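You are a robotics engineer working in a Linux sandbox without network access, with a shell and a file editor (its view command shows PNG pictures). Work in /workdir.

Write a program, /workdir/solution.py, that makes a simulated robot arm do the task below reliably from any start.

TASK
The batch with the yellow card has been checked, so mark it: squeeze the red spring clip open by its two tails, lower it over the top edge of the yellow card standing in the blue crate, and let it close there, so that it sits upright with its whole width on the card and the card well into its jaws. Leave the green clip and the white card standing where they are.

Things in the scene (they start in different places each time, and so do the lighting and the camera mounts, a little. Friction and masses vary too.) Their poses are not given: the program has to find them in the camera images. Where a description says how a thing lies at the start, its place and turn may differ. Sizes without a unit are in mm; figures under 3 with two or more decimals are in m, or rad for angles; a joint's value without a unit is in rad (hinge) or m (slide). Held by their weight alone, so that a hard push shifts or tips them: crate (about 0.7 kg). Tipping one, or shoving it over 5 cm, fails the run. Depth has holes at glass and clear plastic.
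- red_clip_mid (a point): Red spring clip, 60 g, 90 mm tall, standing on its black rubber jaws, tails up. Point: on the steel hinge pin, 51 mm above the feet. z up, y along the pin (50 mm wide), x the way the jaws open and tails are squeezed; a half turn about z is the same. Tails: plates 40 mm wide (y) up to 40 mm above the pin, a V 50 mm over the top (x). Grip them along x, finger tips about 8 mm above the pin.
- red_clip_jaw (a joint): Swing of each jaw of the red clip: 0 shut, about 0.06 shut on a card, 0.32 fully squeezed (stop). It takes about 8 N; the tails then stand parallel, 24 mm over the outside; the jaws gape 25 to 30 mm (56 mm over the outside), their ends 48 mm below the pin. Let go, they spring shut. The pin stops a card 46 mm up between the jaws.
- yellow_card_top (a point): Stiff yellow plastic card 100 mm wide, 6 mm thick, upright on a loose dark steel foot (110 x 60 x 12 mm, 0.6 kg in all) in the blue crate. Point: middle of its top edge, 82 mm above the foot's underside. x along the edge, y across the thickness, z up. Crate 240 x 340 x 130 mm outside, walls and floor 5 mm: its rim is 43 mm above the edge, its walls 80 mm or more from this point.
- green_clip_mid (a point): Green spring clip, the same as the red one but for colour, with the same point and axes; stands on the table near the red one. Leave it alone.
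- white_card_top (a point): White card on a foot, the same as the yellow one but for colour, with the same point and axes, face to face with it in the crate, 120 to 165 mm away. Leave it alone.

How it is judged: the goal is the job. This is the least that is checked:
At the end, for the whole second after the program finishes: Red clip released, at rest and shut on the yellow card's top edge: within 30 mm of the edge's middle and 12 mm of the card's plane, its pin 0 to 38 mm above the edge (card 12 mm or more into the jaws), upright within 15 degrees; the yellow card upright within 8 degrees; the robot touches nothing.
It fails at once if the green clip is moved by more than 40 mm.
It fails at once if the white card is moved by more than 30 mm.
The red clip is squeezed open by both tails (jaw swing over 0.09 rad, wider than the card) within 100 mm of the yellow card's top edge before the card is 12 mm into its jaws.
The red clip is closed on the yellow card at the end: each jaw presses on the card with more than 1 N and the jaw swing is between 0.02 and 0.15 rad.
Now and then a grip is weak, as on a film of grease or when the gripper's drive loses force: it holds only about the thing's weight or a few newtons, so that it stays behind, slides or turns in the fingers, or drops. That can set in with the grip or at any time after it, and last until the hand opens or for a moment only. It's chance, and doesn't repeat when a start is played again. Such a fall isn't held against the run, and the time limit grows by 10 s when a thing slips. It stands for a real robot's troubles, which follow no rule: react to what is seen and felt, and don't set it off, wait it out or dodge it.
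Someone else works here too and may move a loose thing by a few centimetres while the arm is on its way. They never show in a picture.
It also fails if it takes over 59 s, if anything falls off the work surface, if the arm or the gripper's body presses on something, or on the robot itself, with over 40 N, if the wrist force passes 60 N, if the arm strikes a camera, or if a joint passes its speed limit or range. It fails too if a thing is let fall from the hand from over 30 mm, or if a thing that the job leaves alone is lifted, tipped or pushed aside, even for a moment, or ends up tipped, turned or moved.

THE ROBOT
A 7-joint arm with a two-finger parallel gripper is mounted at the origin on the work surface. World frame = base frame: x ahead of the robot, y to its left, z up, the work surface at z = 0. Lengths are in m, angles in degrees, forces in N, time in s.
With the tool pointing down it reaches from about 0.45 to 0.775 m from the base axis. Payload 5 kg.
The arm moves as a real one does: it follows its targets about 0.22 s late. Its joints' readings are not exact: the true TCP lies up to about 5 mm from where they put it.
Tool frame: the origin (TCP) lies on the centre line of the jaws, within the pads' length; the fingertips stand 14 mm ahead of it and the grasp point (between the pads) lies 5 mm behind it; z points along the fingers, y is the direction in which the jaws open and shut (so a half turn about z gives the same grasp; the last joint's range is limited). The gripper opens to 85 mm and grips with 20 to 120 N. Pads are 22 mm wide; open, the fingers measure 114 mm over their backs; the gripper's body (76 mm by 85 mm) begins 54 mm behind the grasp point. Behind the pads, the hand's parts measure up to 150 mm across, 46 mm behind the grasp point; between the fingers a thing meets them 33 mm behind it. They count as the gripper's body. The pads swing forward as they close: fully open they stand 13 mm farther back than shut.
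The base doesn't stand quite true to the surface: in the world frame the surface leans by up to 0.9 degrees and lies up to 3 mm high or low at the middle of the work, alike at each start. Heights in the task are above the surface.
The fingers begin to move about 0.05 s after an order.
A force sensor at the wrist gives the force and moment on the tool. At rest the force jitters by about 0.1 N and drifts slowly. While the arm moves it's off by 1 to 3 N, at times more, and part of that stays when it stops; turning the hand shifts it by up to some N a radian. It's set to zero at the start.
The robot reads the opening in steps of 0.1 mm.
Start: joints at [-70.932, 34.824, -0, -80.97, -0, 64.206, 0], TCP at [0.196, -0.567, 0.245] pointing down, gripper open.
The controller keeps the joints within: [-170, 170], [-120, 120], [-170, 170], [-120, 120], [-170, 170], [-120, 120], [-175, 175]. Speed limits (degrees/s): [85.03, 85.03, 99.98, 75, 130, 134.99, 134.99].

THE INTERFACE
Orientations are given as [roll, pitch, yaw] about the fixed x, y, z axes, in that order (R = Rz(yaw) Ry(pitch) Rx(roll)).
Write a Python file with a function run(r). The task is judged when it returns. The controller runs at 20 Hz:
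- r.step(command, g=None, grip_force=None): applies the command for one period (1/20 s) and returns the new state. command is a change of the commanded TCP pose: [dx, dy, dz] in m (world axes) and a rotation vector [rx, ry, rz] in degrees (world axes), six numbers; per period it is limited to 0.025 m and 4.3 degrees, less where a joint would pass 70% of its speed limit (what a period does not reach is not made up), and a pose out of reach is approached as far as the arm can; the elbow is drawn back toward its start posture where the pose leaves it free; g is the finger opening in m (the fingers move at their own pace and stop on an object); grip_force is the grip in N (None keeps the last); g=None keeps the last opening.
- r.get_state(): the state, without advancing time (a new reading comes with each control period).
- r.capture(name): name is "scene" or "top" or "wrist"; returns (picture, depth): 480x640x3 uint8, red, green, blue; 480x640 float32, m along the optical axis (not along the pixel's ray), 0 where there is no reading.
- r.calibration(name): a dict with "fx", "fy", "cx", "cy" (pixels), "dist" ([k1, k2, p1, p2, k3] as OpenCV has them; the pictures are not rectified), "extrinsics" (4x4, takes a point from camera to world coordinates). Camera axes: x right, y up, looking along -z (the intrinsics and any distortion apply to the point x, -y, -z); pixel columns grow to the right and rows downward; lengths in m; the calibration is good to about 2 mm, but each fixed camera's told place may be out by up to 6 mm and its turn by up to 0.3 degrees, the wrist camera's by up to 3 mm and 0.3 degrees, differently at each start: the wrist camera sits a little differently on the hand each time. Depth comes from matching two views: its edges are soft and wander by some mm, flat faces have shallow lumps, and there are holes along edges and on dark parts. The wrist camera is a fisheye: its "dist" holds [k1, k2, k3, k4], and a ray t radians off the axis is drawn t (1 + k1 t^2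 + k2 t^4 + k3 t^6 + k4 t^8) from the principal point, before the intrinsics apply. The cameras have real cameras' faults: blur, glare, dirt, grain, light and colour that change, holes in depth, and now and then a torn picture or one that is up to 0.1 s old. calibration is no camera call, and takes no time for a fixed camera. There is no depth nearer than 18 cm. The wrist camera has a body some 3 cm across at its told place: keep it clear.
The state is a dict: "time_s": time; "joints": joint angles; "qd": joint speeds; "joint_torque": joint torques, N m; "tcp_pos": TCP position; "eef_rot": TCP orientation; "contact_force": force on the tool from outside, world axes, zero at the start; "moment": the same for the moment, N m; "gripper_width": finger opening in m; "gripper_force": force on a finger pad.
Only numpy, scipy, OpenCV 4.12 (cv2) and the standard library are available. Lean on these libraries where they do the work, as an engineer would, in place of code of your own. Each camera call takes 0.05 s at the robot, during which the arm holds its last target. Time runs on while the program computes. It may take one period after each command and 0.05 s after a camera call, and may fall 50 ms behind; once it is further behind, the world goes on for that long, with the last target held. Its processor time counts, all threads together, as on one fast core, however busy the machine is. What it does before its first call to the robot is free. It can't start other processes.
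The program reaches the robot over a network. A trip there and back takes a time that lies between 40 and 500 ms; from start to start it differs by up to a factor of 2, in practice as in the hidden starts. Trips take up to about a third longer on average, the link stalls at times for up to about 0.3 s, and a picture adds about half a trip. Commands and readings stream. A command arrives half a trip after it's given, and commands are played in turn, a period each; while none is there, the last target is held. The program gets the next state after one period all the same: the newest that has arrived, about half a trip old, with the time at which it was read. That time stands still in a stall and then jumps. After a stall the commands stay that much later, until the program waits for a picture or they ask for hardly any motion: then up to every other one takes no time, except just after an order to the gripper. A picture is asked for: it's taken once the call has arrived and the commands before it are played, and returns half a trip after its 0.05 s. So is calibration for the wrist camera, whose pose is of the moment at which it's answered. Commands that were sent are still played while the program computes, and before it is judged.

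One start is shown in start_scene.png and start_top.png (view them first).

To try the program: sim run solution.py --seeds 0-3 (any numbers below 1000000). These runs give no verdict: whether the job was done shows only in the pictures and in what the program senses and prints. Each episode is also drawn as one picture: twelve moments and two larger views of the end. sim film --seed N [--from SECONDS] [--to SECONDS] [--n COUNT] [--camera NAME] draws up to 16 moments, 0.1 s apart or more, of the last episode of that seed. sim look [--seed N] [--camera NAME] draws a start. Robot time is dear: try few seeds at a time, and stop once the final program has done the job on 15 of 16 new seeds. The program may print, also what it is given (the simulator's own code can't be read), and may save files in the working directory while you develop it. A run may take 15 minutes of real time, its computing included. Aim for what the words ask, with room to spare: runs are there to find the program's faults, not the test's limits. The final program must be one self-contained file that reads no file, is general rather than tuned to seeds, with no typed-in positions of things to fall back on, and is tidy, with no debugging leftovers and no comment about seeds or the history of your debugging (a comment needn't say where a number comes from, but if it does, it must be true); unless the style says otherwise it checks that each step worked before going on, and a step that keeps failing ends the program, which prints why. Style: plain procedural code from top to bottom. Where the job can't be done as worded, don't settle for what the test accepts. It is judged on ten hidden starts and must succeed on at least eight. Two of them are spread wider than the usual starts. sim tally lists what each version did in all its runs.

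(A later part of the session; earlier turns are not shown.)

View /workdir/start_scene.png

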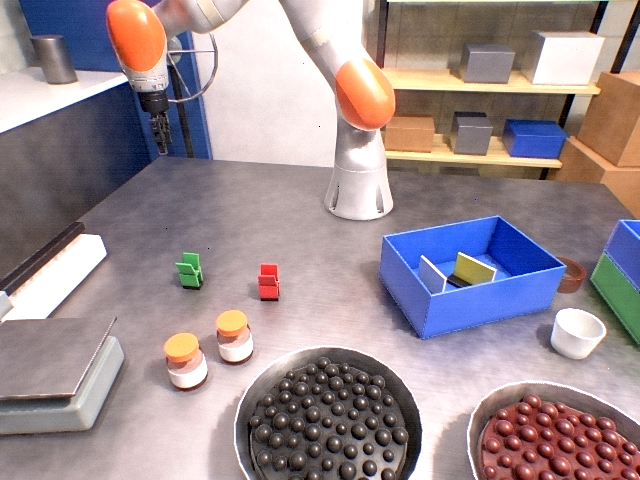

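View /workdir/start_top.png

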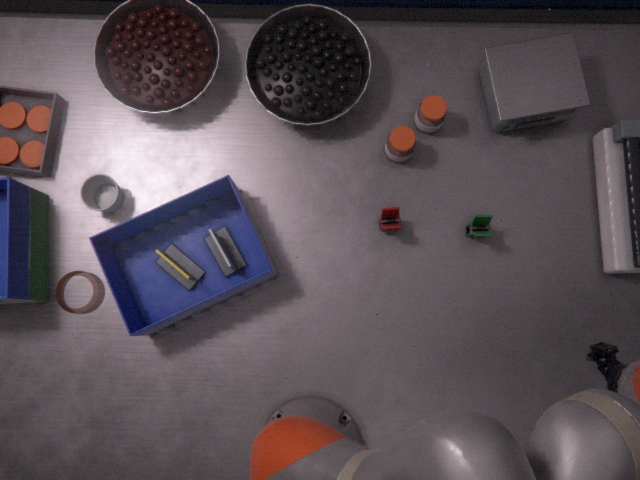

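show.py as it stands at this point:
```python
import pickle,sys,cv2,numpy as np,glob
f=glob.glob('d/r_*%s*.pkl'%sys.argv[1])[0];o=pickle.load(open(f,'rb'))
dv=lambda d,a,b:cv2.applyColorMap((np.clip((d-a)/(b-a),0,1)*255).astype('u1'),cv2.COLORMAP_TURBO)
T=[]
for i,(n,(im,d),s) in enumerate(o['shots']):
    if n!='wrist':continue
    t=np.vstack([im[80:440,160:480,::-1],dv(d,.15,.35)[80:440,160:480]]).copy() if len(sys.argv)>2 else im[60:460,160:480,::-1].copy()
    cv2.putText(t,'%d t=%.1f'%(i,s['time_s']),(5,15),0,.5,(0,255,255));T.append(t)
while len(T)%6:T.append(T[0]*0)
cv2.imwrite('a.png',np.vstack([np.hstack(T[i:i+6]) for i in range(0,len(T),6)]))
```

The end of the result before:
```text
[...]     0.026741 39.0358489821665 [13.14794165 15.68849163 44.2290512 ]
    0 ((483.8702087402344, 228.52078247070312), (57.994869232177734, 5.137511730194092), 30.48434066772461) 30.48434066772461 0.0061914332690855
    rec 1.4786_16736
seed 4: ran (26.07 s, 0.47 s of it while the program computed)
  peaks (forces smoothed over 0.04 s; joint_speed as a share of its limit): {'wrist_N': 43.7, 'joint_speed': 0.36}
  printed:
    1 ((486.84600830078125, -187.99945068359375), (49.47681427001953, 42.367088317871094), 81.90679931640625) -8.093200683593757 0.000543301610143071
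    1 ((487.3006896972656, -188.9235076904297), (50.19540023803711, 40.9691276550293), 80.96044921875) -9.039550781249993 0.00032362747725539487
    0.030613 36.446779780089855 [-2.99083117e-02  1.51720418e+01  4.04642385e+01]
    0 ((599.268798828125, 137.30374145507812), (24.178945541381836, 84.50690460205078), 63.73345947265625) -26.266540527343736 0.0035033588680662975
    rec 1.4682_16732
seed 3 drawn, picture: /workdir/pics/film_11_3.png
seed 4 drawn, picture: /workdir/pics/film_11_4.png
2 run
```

```bash
cd /workdir; python3 show.py 16736 d; mv a.png b.png; python3 show.py 16732 d; python3 - <<'E'
import pickle,glob
o=pickle.load(open(glob.glob('d/r_*16732*')[0],'rb'))
for s,a,k in o['log']:
    if 5.5<s['time_s']<11 or 20.5<s['time_s']<25: print(round(s['time_s'],2),s['tcp_pos'][2].round(4),s['gripper_width'],round(s['gripper_force'],1),s['contact_force'].round(1),a[1:])
E
```

View /workdir/a.png

View /workdir/b.png

View /workdir/pics/film_11_4.png

```text
5.53 0.1455 0.068002 0.0 [ 0.9 -0.  -0. ] ()
5.58 0.1455 0.068002 0.0 [0.9 0.2 0.2] ()
5.64 0.1455 0.068002 0.0 [0.9 0.2 0. ] ()
5.69 0.1455 0.068002 0.0 [ 0.9 -0.  -0.1] ()
5.74 0.1455 0.068002 0.0 [ 0.9 -0.1  0.1] ()
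5.78 0.1454 0.068002 0.0 [0.9 0.1 0.3] ()
5.83 0.145 0.068002 0.0 [ 0.9 -0.1  0.5] ()
5.88 0.1441 0.068002 0.0 [ 0.5 -0.1  0.6] ()
5.92 0.1429 0.068002 0.0 [ 0.6 -0.4  0.5] ()
5.97 0.1407 0.068002 0.0 [ 1.2 -0.5  0.6] ()
6.04 0.1366 0.068002 0.0 [ 1.1 -0.   0.3] ()
6.09 0.1327 0.068002 0.0 [1.  0.1 0.6] ()
6.13 0.129 0.068002 0.0 [ 0.8  0.1 -0.1] ()
6.18 0.124 0.068002 0.0 [ 0.7 -0.2  0.5] ()
6.24 0.1178 0.068002 0.0 [ 0.6 -0.1  0.5] ()
6.29 0.1123 0.068002 0.0 [ 0.3 -0.2  0.4] ()
6.34 0.1066 0.068002 0.0 [ 0.4 -0.2 -0.2] ()
6.39 0.101 0.068002 0.0 [ 1.  -0.5 -0.1] ()
6.42 0.0973 0.068002 0.0 [ 0.6 -0.1 -0.9] ()
6.47 0.0921 0.068002 0.0 [ 0.6 -0.6 -0.9] ()
6.49 0.0905 0.068002 0.0 [ 0.9  0.  -0.4] ()
6.54 0.0859 0.068002 0.0 [ 1.3  0.1 -0.5] ()
6.61 0.0809 0.068002 0.0 [ 0.8 -0.2 -0.7] ()
6.64 0.0789 0.068002 0.0 [ 0.8 -0.4 -0.6] ()
6.74 0.0751 0.068002 0.0 [ 0.8  0.1 -0.4] ()
6.77 0.0745 0.068002 0.0 [ 1.  -0.1 -0.4] ()
6.82 0.0737 0.068002 0.0 [ 1.   0.1 -0.5] ()
6.89 0.073 0.068002 0.0 [ 1.  -0.1  0. ] ()
7.28 0.0723 0.068002 0.0 [ 1.1 -0.3 -0. ] (0.0,)
7.33 0.0723 0.068002 0.0 [ 1.2 -0.2  0.1] (0.0,)
7.36 0.0723 0.068002 0.0 [ 1.  -0.2  0.1] (0.0,)
7.42 0.0723 0.068002 0.0 [ 1.1 -0.3  0. ] (0.0,)
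7.47 0.0723 0.06655 0.0 [ 1.2 -0.2 -0.2] (0.0,)
7.5 0.0723 0.062194 0.0 [ 1.1 -0.2 -0. ] (0.0,)
7.56 0.0723 0.053724 0.0 [ 1.1 -0.2  0. ] (0.0,)
7.61 0.0724 0.046343 13.7 [ 0.8  5.2 28.6] (0.0,)
7.62 0.0726 0.043802 12.2 [ 0.4  3.7 24.4] (0.0,)
7.67 0.0728 0.0363 10.2 [-0.3  1.6 20.4] (0.0,)
7.78 0.0732 0.030734 36.4 [-0.1 15.2 41.2] (0.0,)
7.83 0.0732 0.030613 36.4 [-0.1 15.1 40.8] (0.0,)
7.88 0.0732 0.030613 36.4 [ 0.1 15.  40.8] (0.0,)
7.92 0.0732 0.030613 36.4 [-0.  15.1 40.7] (0.0,)
7.98 0.0732 0.030613 36.4 [-0.  15.3 40.7] (0.0,)
8.03 0.0732 0.030613 36.4 [-0.2 15.2 40.8] (0.0,)
8.07 0.0732 0.030613 36.4 [-0.2 15.1 40.6] (0.0,)
8.12 0.0732 0.030613 36.4 [-0.1 15.2 40.7] (0.0,)
8.17 0.0732 0.030613 36.4 [-0.1 15.1 40.5] (0.0,)
8.22 0.0732 0.030613 36.4 [-0.1 15.3 40.7] (0.0,)
8.28 0.0732 0.030613 36.4 [-0.2 15.2 40.8] (0.0,)
8.32 0.0732 0.030613 36.4 [-0.  15.4 40.3] (0.0,)
8.37 0.0732 0.030613 36.4 [ 0.1 15.2 40.6] (0.0,)
8.42 0.0732 0.030613 36.4 [-0.1 15.2 40.6] (0.0,)
8.47 0.0732 0.030613 36.4 [-0.2 15.3 40.6] (0.0,)
8.52 0.0732 0.030613 36.4 [-0.2 15.3 40.6] (0.0,)
8.55 0.0732 0.030613 36.4 [-0.  15.2 40.6] (0.0,)
8.59 0.0732 0.030613 36.4 [-0.1 15.2 40.5] (0.0,)
8.63 0.0732 0.030613 36.4 [-0.1 15.1 40.6] (0.0,)
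8.73 0.0732 0.030613 36.4 [-0.  15.2 40.5] (0.0,)
9.08 0.0732 0.030613 36.5 [ 0.  15.4 40.5] ()
9.13 0.0732 0.030613 36.5 [ 0.1 15.2 40.5] ()
9.16 0.0732 0.030613 36.5 [-0.1 15.2 40.5] ()
9.21 0.0732 0.030613 36.5 [-0.  15.2 40.6] ()
9.29 0.0732 0.030613 36.5 [ 0.  15.2 40.1] ()
9.35 0.0734 0.030371 37.1 [ 0.7 16.  34. ] ()
9.4 0.0739 0.02904 37.7 [ 2.8 16.4 26.6] ()
9.46 0.0749 0.024926 37.7 [0.9 2.5 5.8] ()
9.51 0.0762 0.022869 40.4 [ 0.5 -0.6 -1.2] ()
9.56 0.0784 0.022869 40.4 [ 0.8 -0.6 -0.8] ()
9.61 0.081 0.022869 40.4 [ 1.  -0.6 -0.9] ()
9.65 0.0832 0.022869 40.4 [ 1.2 -0.4 -0.1] ()
9.7 0.0854 0.022869 40.4 [ 0.7 -0.3  0.1] ()
9.75 0.0871 0.022869 40.4 [ 0.9 -0.2 -0. ] ()
9.8 0.0882 0.022869 40.4 [ 1.  -0.5 -0.3] ()
9.85 0.089 0.022869 40.4 [ 0.8 -0.5 -0.5] ()
9.91 0.0895 0.022869 40.4 [ 0.7 -0.3 -0.6] ()
10.28 0.0903 0.022869 40.4 [ 0.6  0.  -0.6] ()
10.35 0.0903 0.022869 40.4 [ 0.9 -0.  -0.8] ()
10.38 0.0903 0.022869 40.4 [ 0.9 -0.2 -0.5] ()
10.43 0.0903 0.022869 40.4 [ 0.9 -0.  -0.8] ()
10.45 0.0903 0.022869 40.4 [ 0.6 -0.2 -0.8] ()
10.55 0.0907 0.022869 40.4 [ 0.7 -0.1 -1.4] ()
10.59 0.0916 0.022869 40.4 [ 0.5 -0.2 -2.1] ()
10.63 0.0935 0.022869 40.4 [ 0.4 -0.5 -2.6] ()
10.68 0.0974 0.022869 40.4 [ 0.3 -0.2 -2. ] ()
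10.73 0.103 0.022869 40.4 [ 0.6 -0.9 -2.6] ()
10.79 0.1119 0.022869 40.4 [ 1.  -0.5 -2.5] ()
10.84 0.1212 0.022869 40.4 [ 0.7 -0.6 -2. ] ()
10.89 0.1318 0.022869 40.4 [ 0.2  0.1 -1.4] ()
10.92 0.1374 0.022869 40.4 [ 0.7  0.  -2. ] ()
10.97 0.1494 0.022869 40.4 [ 1.4 -0.  -0.4] ()
20.54 0.1225 0.022869 40.4 [ 0.4 -0.2 -0.5] (np.float64(0.028210526315789474),)
20.58 0.1225 0.022869 40.4 [ 0.5 -0.2 -0.4] (np.float64(0.030315789473684213),)
20.63 0.1225 0.023958 9.7 [ 0.4  0.1 -0.4] (np.float64(0.03242105263157895),)
20.69 0.1225 0.026015 6.3 [ 0.4 -0.6 -1. ] (np.float64(0.03452631578947368),)
20.73 0.1224 0.027951 5.6 [-0.3 -1.5 -1.3] (np.float64(0.03663157894736842),)
20.78 0.1224 0.030008 5.5 [-0.1 -1.3 -1.3] (np.float64(0.03873684210526316),)
20.82 0.1224 0.031581 4.9 [-0.1 -1.2 -1.1] (np.float64(0.040842105263157895),)
20.88 0.1224 0.034001 4.8 [-0.3 -1.4 -1.4] (np.float64(0.04294736842105263),)
20.93 0.1224 0.036179 4.6 [-0.3 -1.4 -1.3] (np.float64(0.04505263157894737),)
20.98 0.1224 0.038236 4.4 [-0.2 -1.3 -1.2] (np.float64(0.04715789473684211),)
21.03 0.1224 0.040414 4.2 [-0.4 -1.3 -1.2] (np.float64(0.04926315789473684),)
21.07 0.1224 0.041382 4.1 [-0.1 -1.  -0.9] (np.float64(0.05136842105263158),)
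21.11 0.1224 0.042834 4.6 [ 0.1 -0.9 -1. ] (np.float64(0.05347368421052631),)
21.18 0.1224 0.046706 0.0 [0.3 0.1 0.4] (np.float64(0.055578947368421054),)
21.24 0.1225 0.049005 0.0 [0.4 0.  0.3] (np.float64(0.05768421052631579),)
21.27 0.1225 0.050457 0.0 [0.2 0.  0.3] (np.float64(0.059789473684210524),)
21.29 0.1225 0.051062 0.0 [ 0.1 -0.2  0.4] (np.float64(0.06189473684210526),)
21.34 0.1225 0.05324 0.0 [ 0.4 -0.   0.2] (np.float64(0.064),)
21.41 0.1225 0.055539 0.0 [ 0.2 -0.   0.2] ()
21.48 0.1225 0.058201 0.0 [0.2 0.1 0.2] ()
21.54 0.1225 0.060984000000000003 0.0 [ 0.3 -0.2  0.2] ()
21.57 0.1225 0.061831 0.0 [ 0.4 -0.2  0.2] ()
21.62 0.1225 0.063888 0.0 [0.4 0.  0.2] ()
21.68 0.1225 0.064009 0.0 [ 0.3 -0.1  0.2] ()
21.73 0.1225 0.064009 0.0 [ 0.3 -0.1  0.2] ()
21.77 0.1225 0.064009 0.0 [0.4 0.  0.2] ()
21.82 0.1225 0.064009 0.0 [ 0.3 -0.1  0.3] ()
21.87 0.1225 0.064009 0.0 [0.4 0.  0.2] ()
21.91 0.1225 0.064009 0.0 [ 0.3 -0.2  0.2] ()
21.94 0.1225 0.064009 0.0 [ 0.3 -0.1  0.3] ()
22.03 0.1225 0.064009 0.0 [0.4 0.1 0.1] ()
22.07 0.1225 0.064009 0.0 [ 0.4 -0.2  0.3] ()
22.47 0.1225 0.064009 0.0 [ 0.3 -0.   0.2] ()
22.52 0.1225 0.064009 0.0 [ 0.4 -0.   0.2] ()
22.57 0.1225 0.064009 0.0 [ 0.3 -0.   0.3] ()
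22.62 0.1225 0.064009 0.0 [0.2 0.1 0.3] ()
22.67 0.1225 0.064009 0.0 [0.4 0.1 0.2] ()
22.73 0.1226 0.064009 0.0 [ 0.4 -0.   0.1] ()
22.77 0.1228 0.064009 0.0 [0.3 0.2 0.1] ()
22.82 0.1234 0.064009 0.0 [ 0.2 -0.1 -0.4] ()
22.85 0.1239 0.064009 0.0 [ 0.1 -0.2 -0.5] ()
22.92 0.1259 0.064009 0.0 [ 0.8 -0.2 -0.7] ()
22.97 0.1281 0.064009 0.0 [ 0.7 -0.3 -0.6] ()
23.02 0.1314 0.064009 0.0 [ 0.8  0.3 -0.3] ()
23.07 0.1349 0.064009 0.0 [ 0.3 -0.3 -0.5] ()
23.12 0.1382 0.064009 0.0 [-0.1 -0.3 -0.7] ()
23.17 0.1427 0.064009 0.0 [ 0.6  0.1 -0.5] ()
23.23 0.1493 0.064009 0.0 [0.4 0.4 0.1] ()
23.27 0.1538 0.064009 0.0 [ 0.9  0.2 -0.2] ()
23.32 0.1585 0.064009 0.0 [ 0.9 -0.2 -0.4] ()
23.37 0.1644 0.064009 0.0 [ 0.6 -0.2 -0.7] ()
23.43 0.1716 0.064009 0.0 [0.9 0.  0.1] ()
23.48 0.1789 0.064009 0.0 [ 0.4 -0.3 -0.2] ()
23.53 0.1853 0.064009 0.0 [ 0.2  0.2 -0.5] ()
23.57 0.1896 0.064009 0.0 [ 0.7 -0.5 -0.7] ()
23.62 0.196 0.064009 0.0 [ 0.5 -0.2 -0.6] ()
23.67 0.2023 0.064009 0.0 [-0.1 -0.6  0.1] ()
23.73 0.2094 0.064009 0.0 [ 1.  -0.4  0.5] ()
23.77 0.2153 0.064009 0.0 [ 0.9 -0.4  0.1] ()
23.82 0.2209 0.064009 0.0 [ 1.2 -0.2  0.8] ()
23.88 0.2261 0.064009 0.0 [ 0.7 -0.1  0.8] ()
23.93 0.2309 0.064009 0.0 [ 0.5 -0.7 -0.2] ()
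23.96 0.2338 0.064009 0.0 [ 0.6 -0.7  0. ] ()
24.0 0.2372 0.064009 0.0 [ 0.5 -0.1  0.6] ()
24.07 0.2417 0.064009 0.0 [ 1.1 -0.1  0.8] ()
24.09 0.2431 0.064009 0.0 [ 0.7 -0.1  1. ] ()
24.12 0.2447 0.064009 0.0 [ 0.9 -0.   0.7] ()
24.22 0.2476 0.064009 0.0 [ 0.5 -0.1  0.4] ()
24.24 0.2481 0.064009 0.0 [ 0.5 -0.   0.2] ()
24.29 0.2488 0.064009 0.0 [ 0.6 -0.2  0.2] ()
24.38 0.2494 0.064009 0.0 [ 0.5 -0.1  0.1] ()
```

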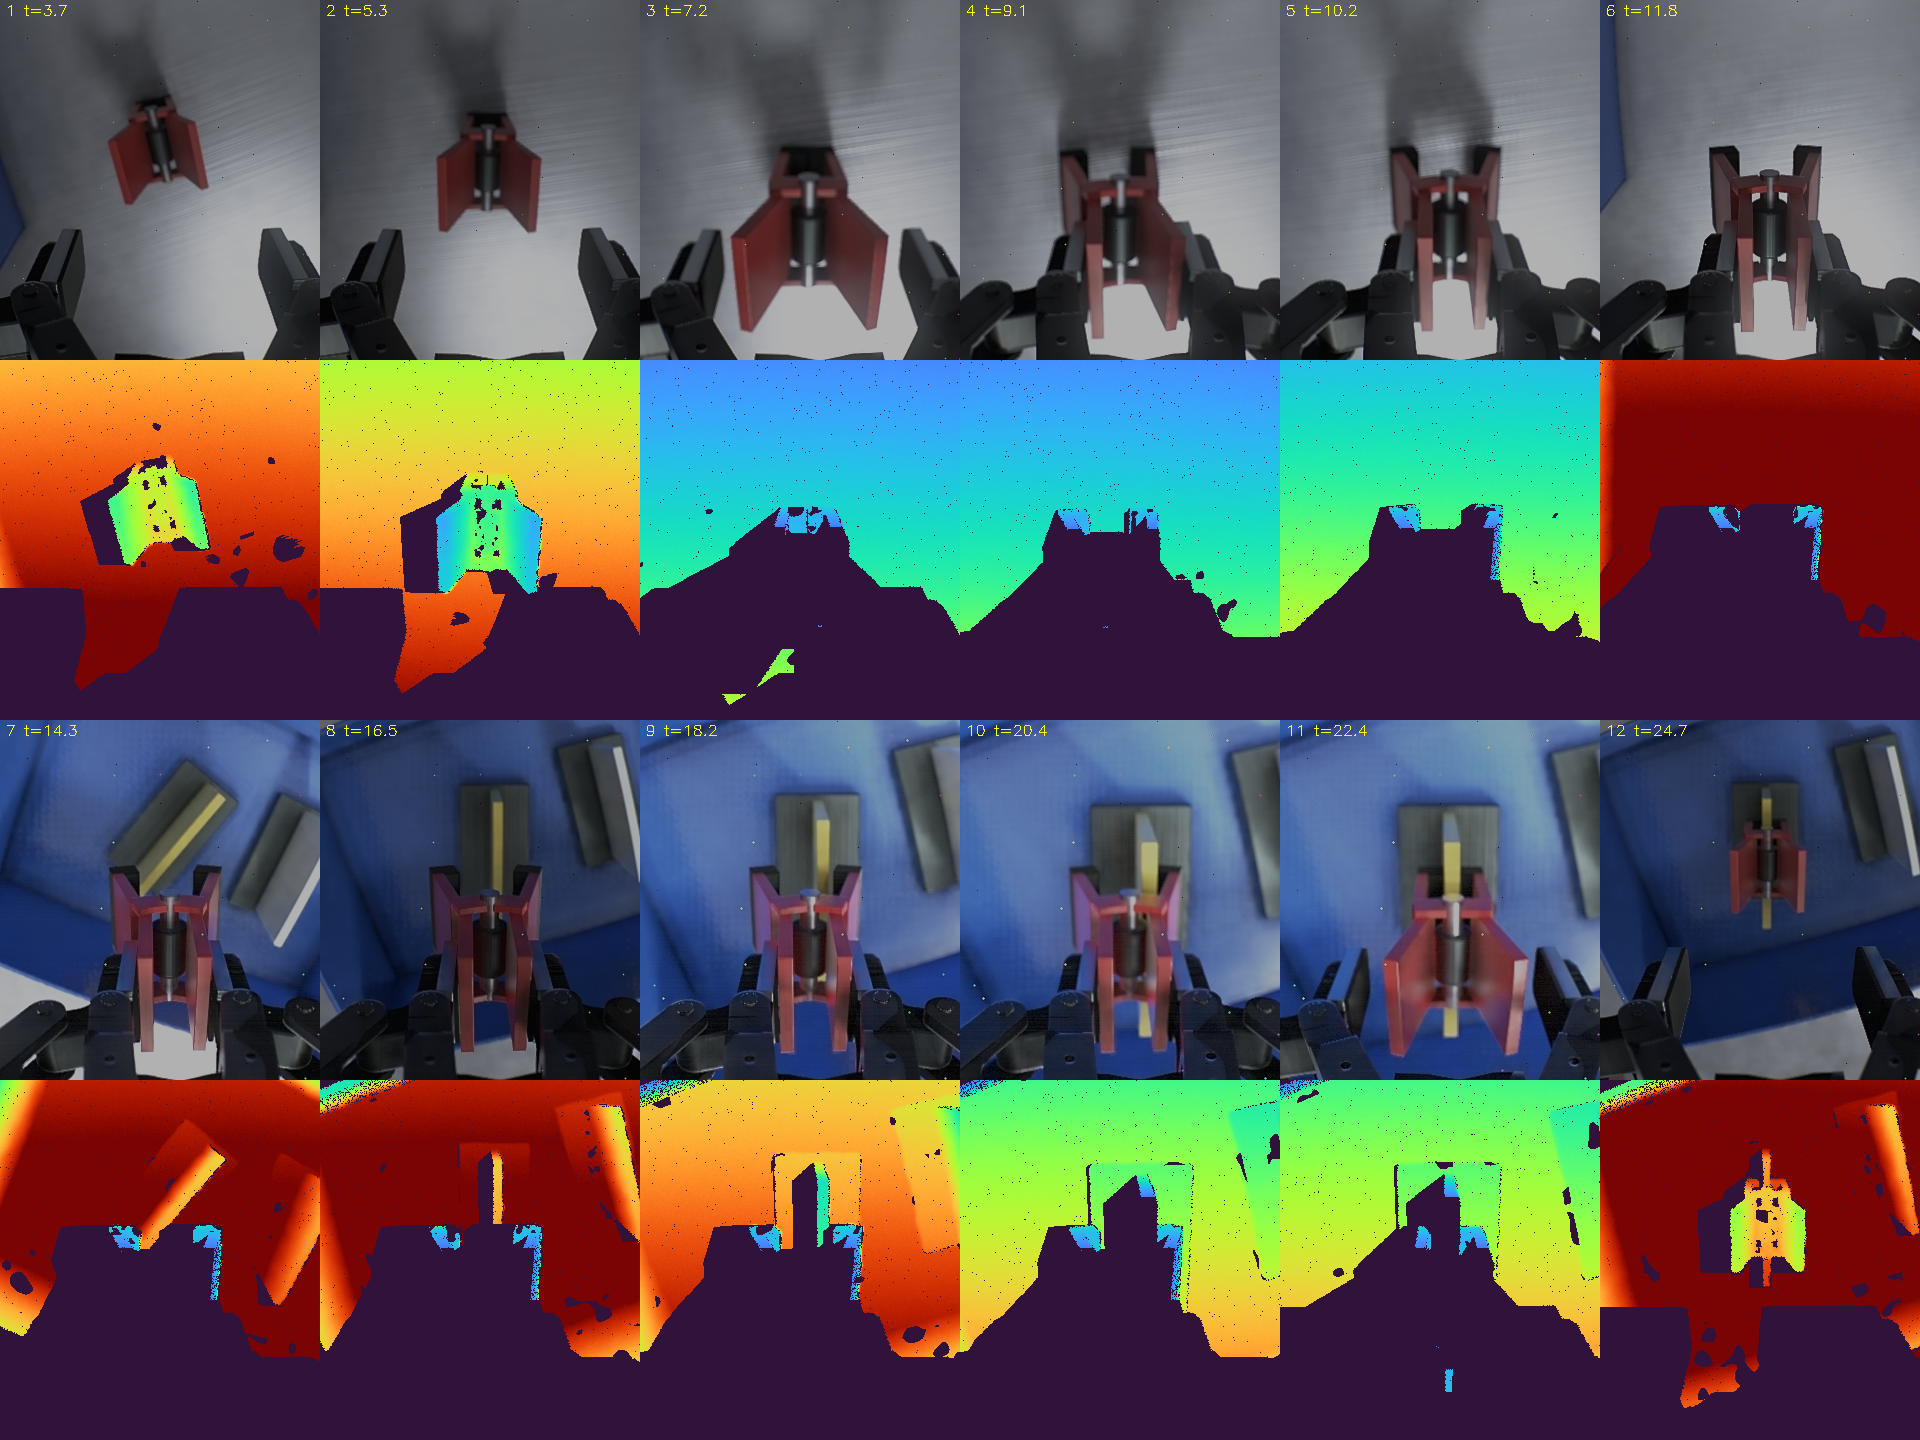

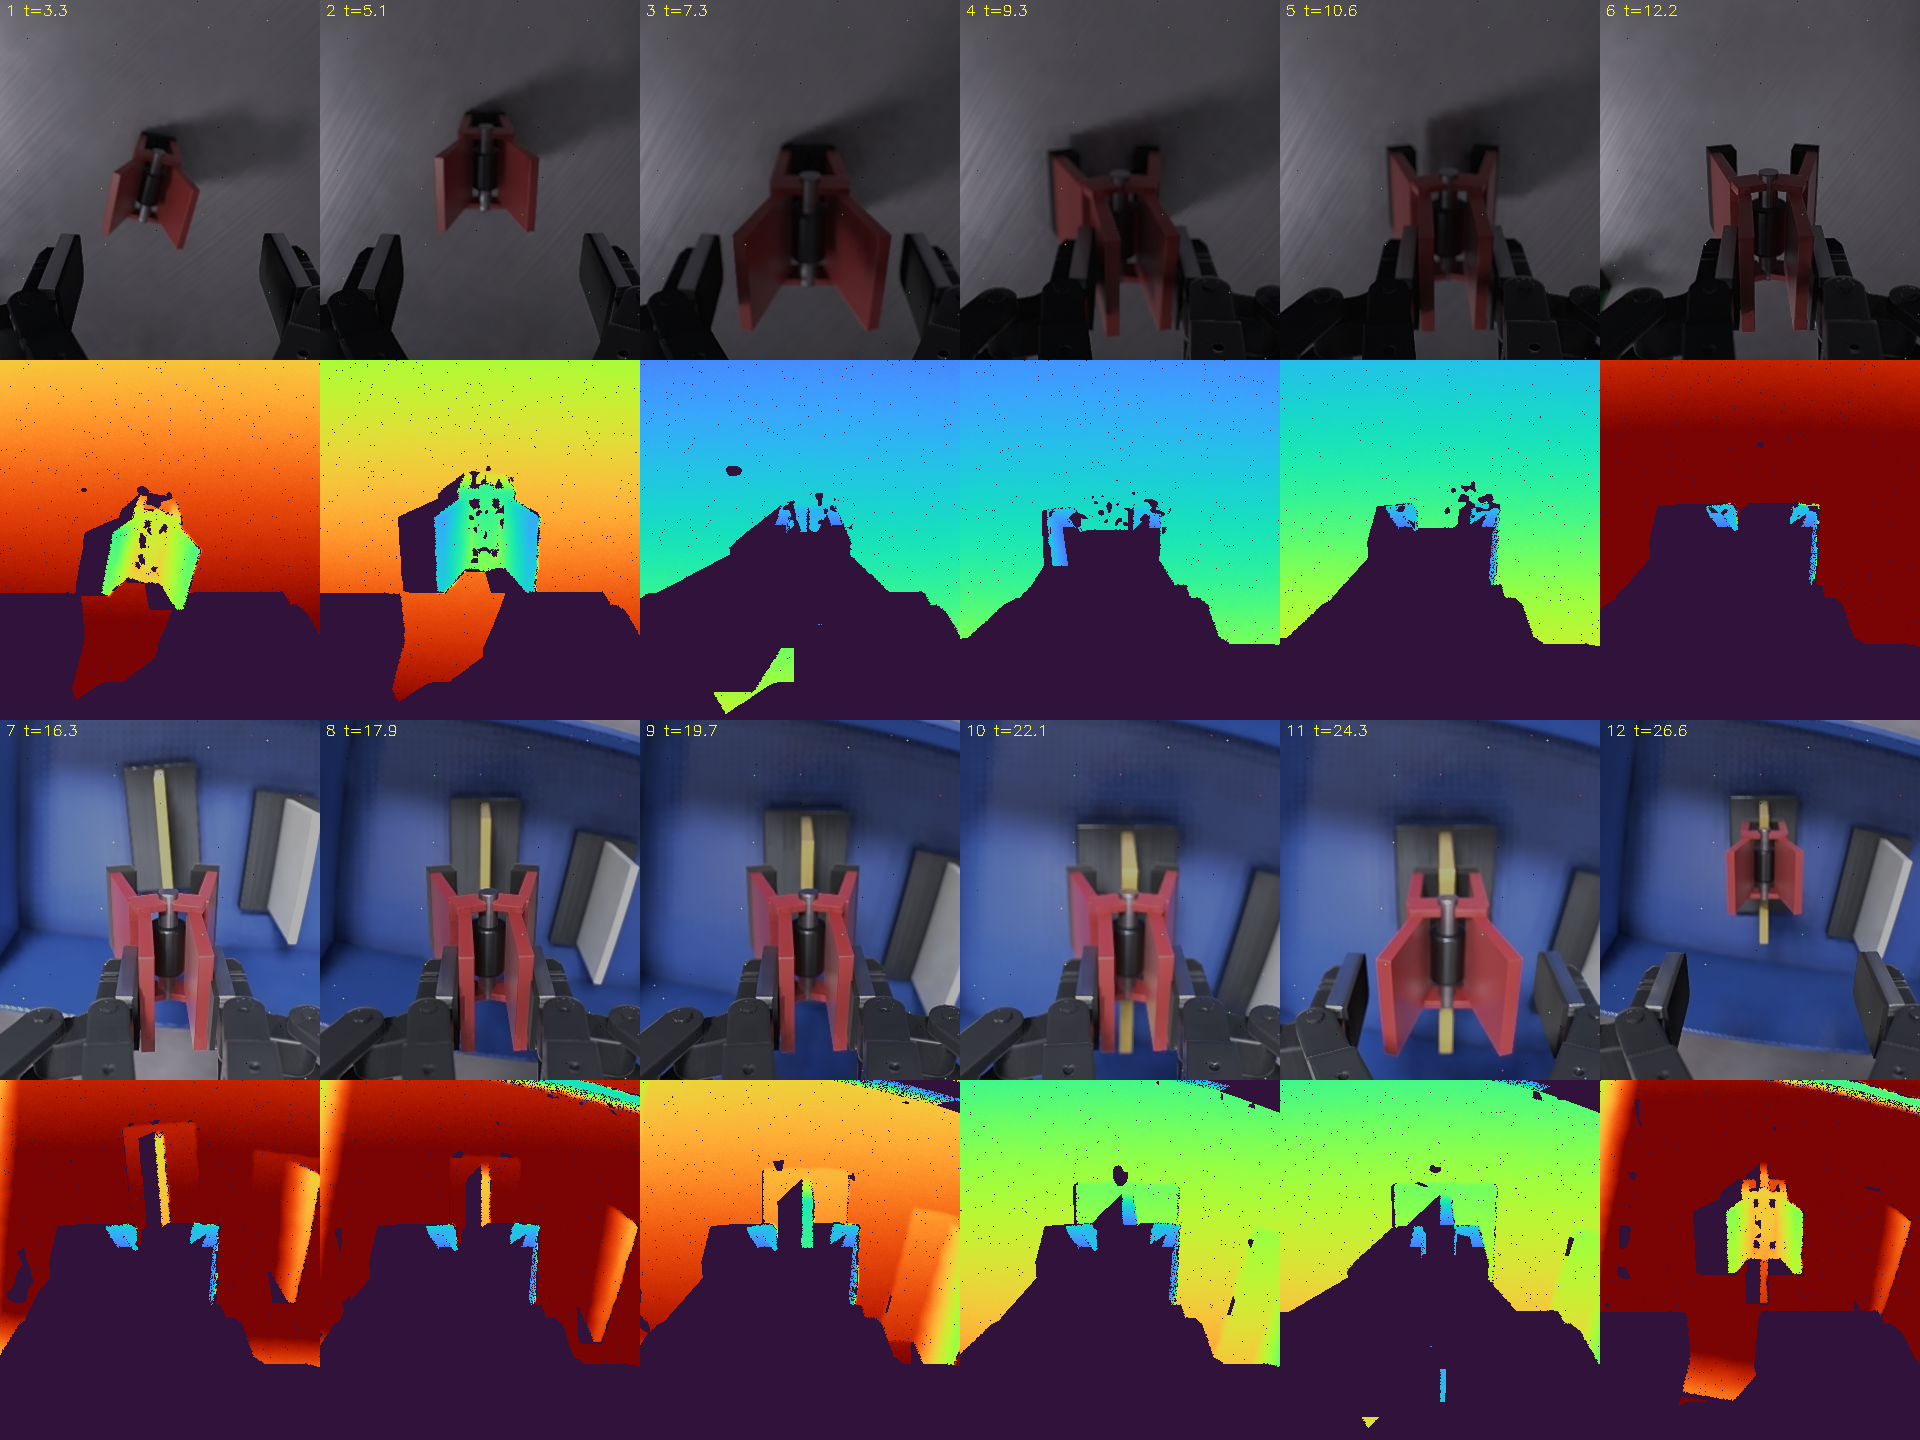

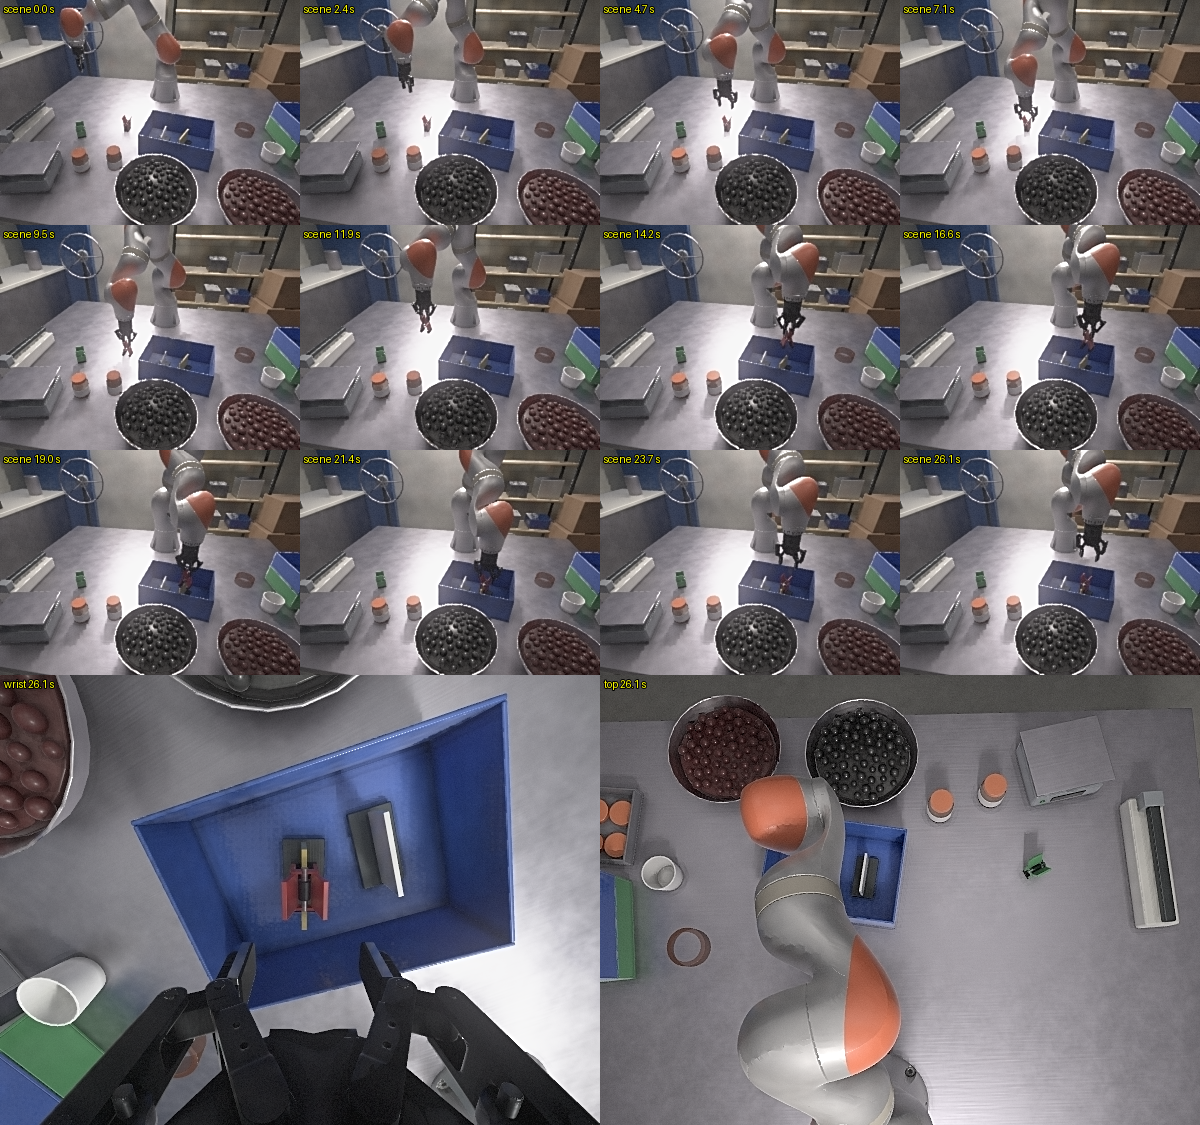

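```bash
cd /workdir; python3 - <<'E'
import pickle,glob,cv2,numpy as np
T=[]
for t,ids in (('16732',(3,6,9)),('16736',(3,6,9))):
    o=pickle.load(open(glob.glob('d/r_*%s*'%t)[0],'rb'))
    T.append(np.hstack([cv2.resize((255*(o['shots'][i][1][0][205:435,235:425,::-1]/255.)**.7).astype('u1'),None,fx=3.3,fy=3.3,interpolation=cv2.INTER_CUBIC) for i in ids]))
cv2.imwrite('a.png',np.vstack(T))
E
```

View /workdir/a.png

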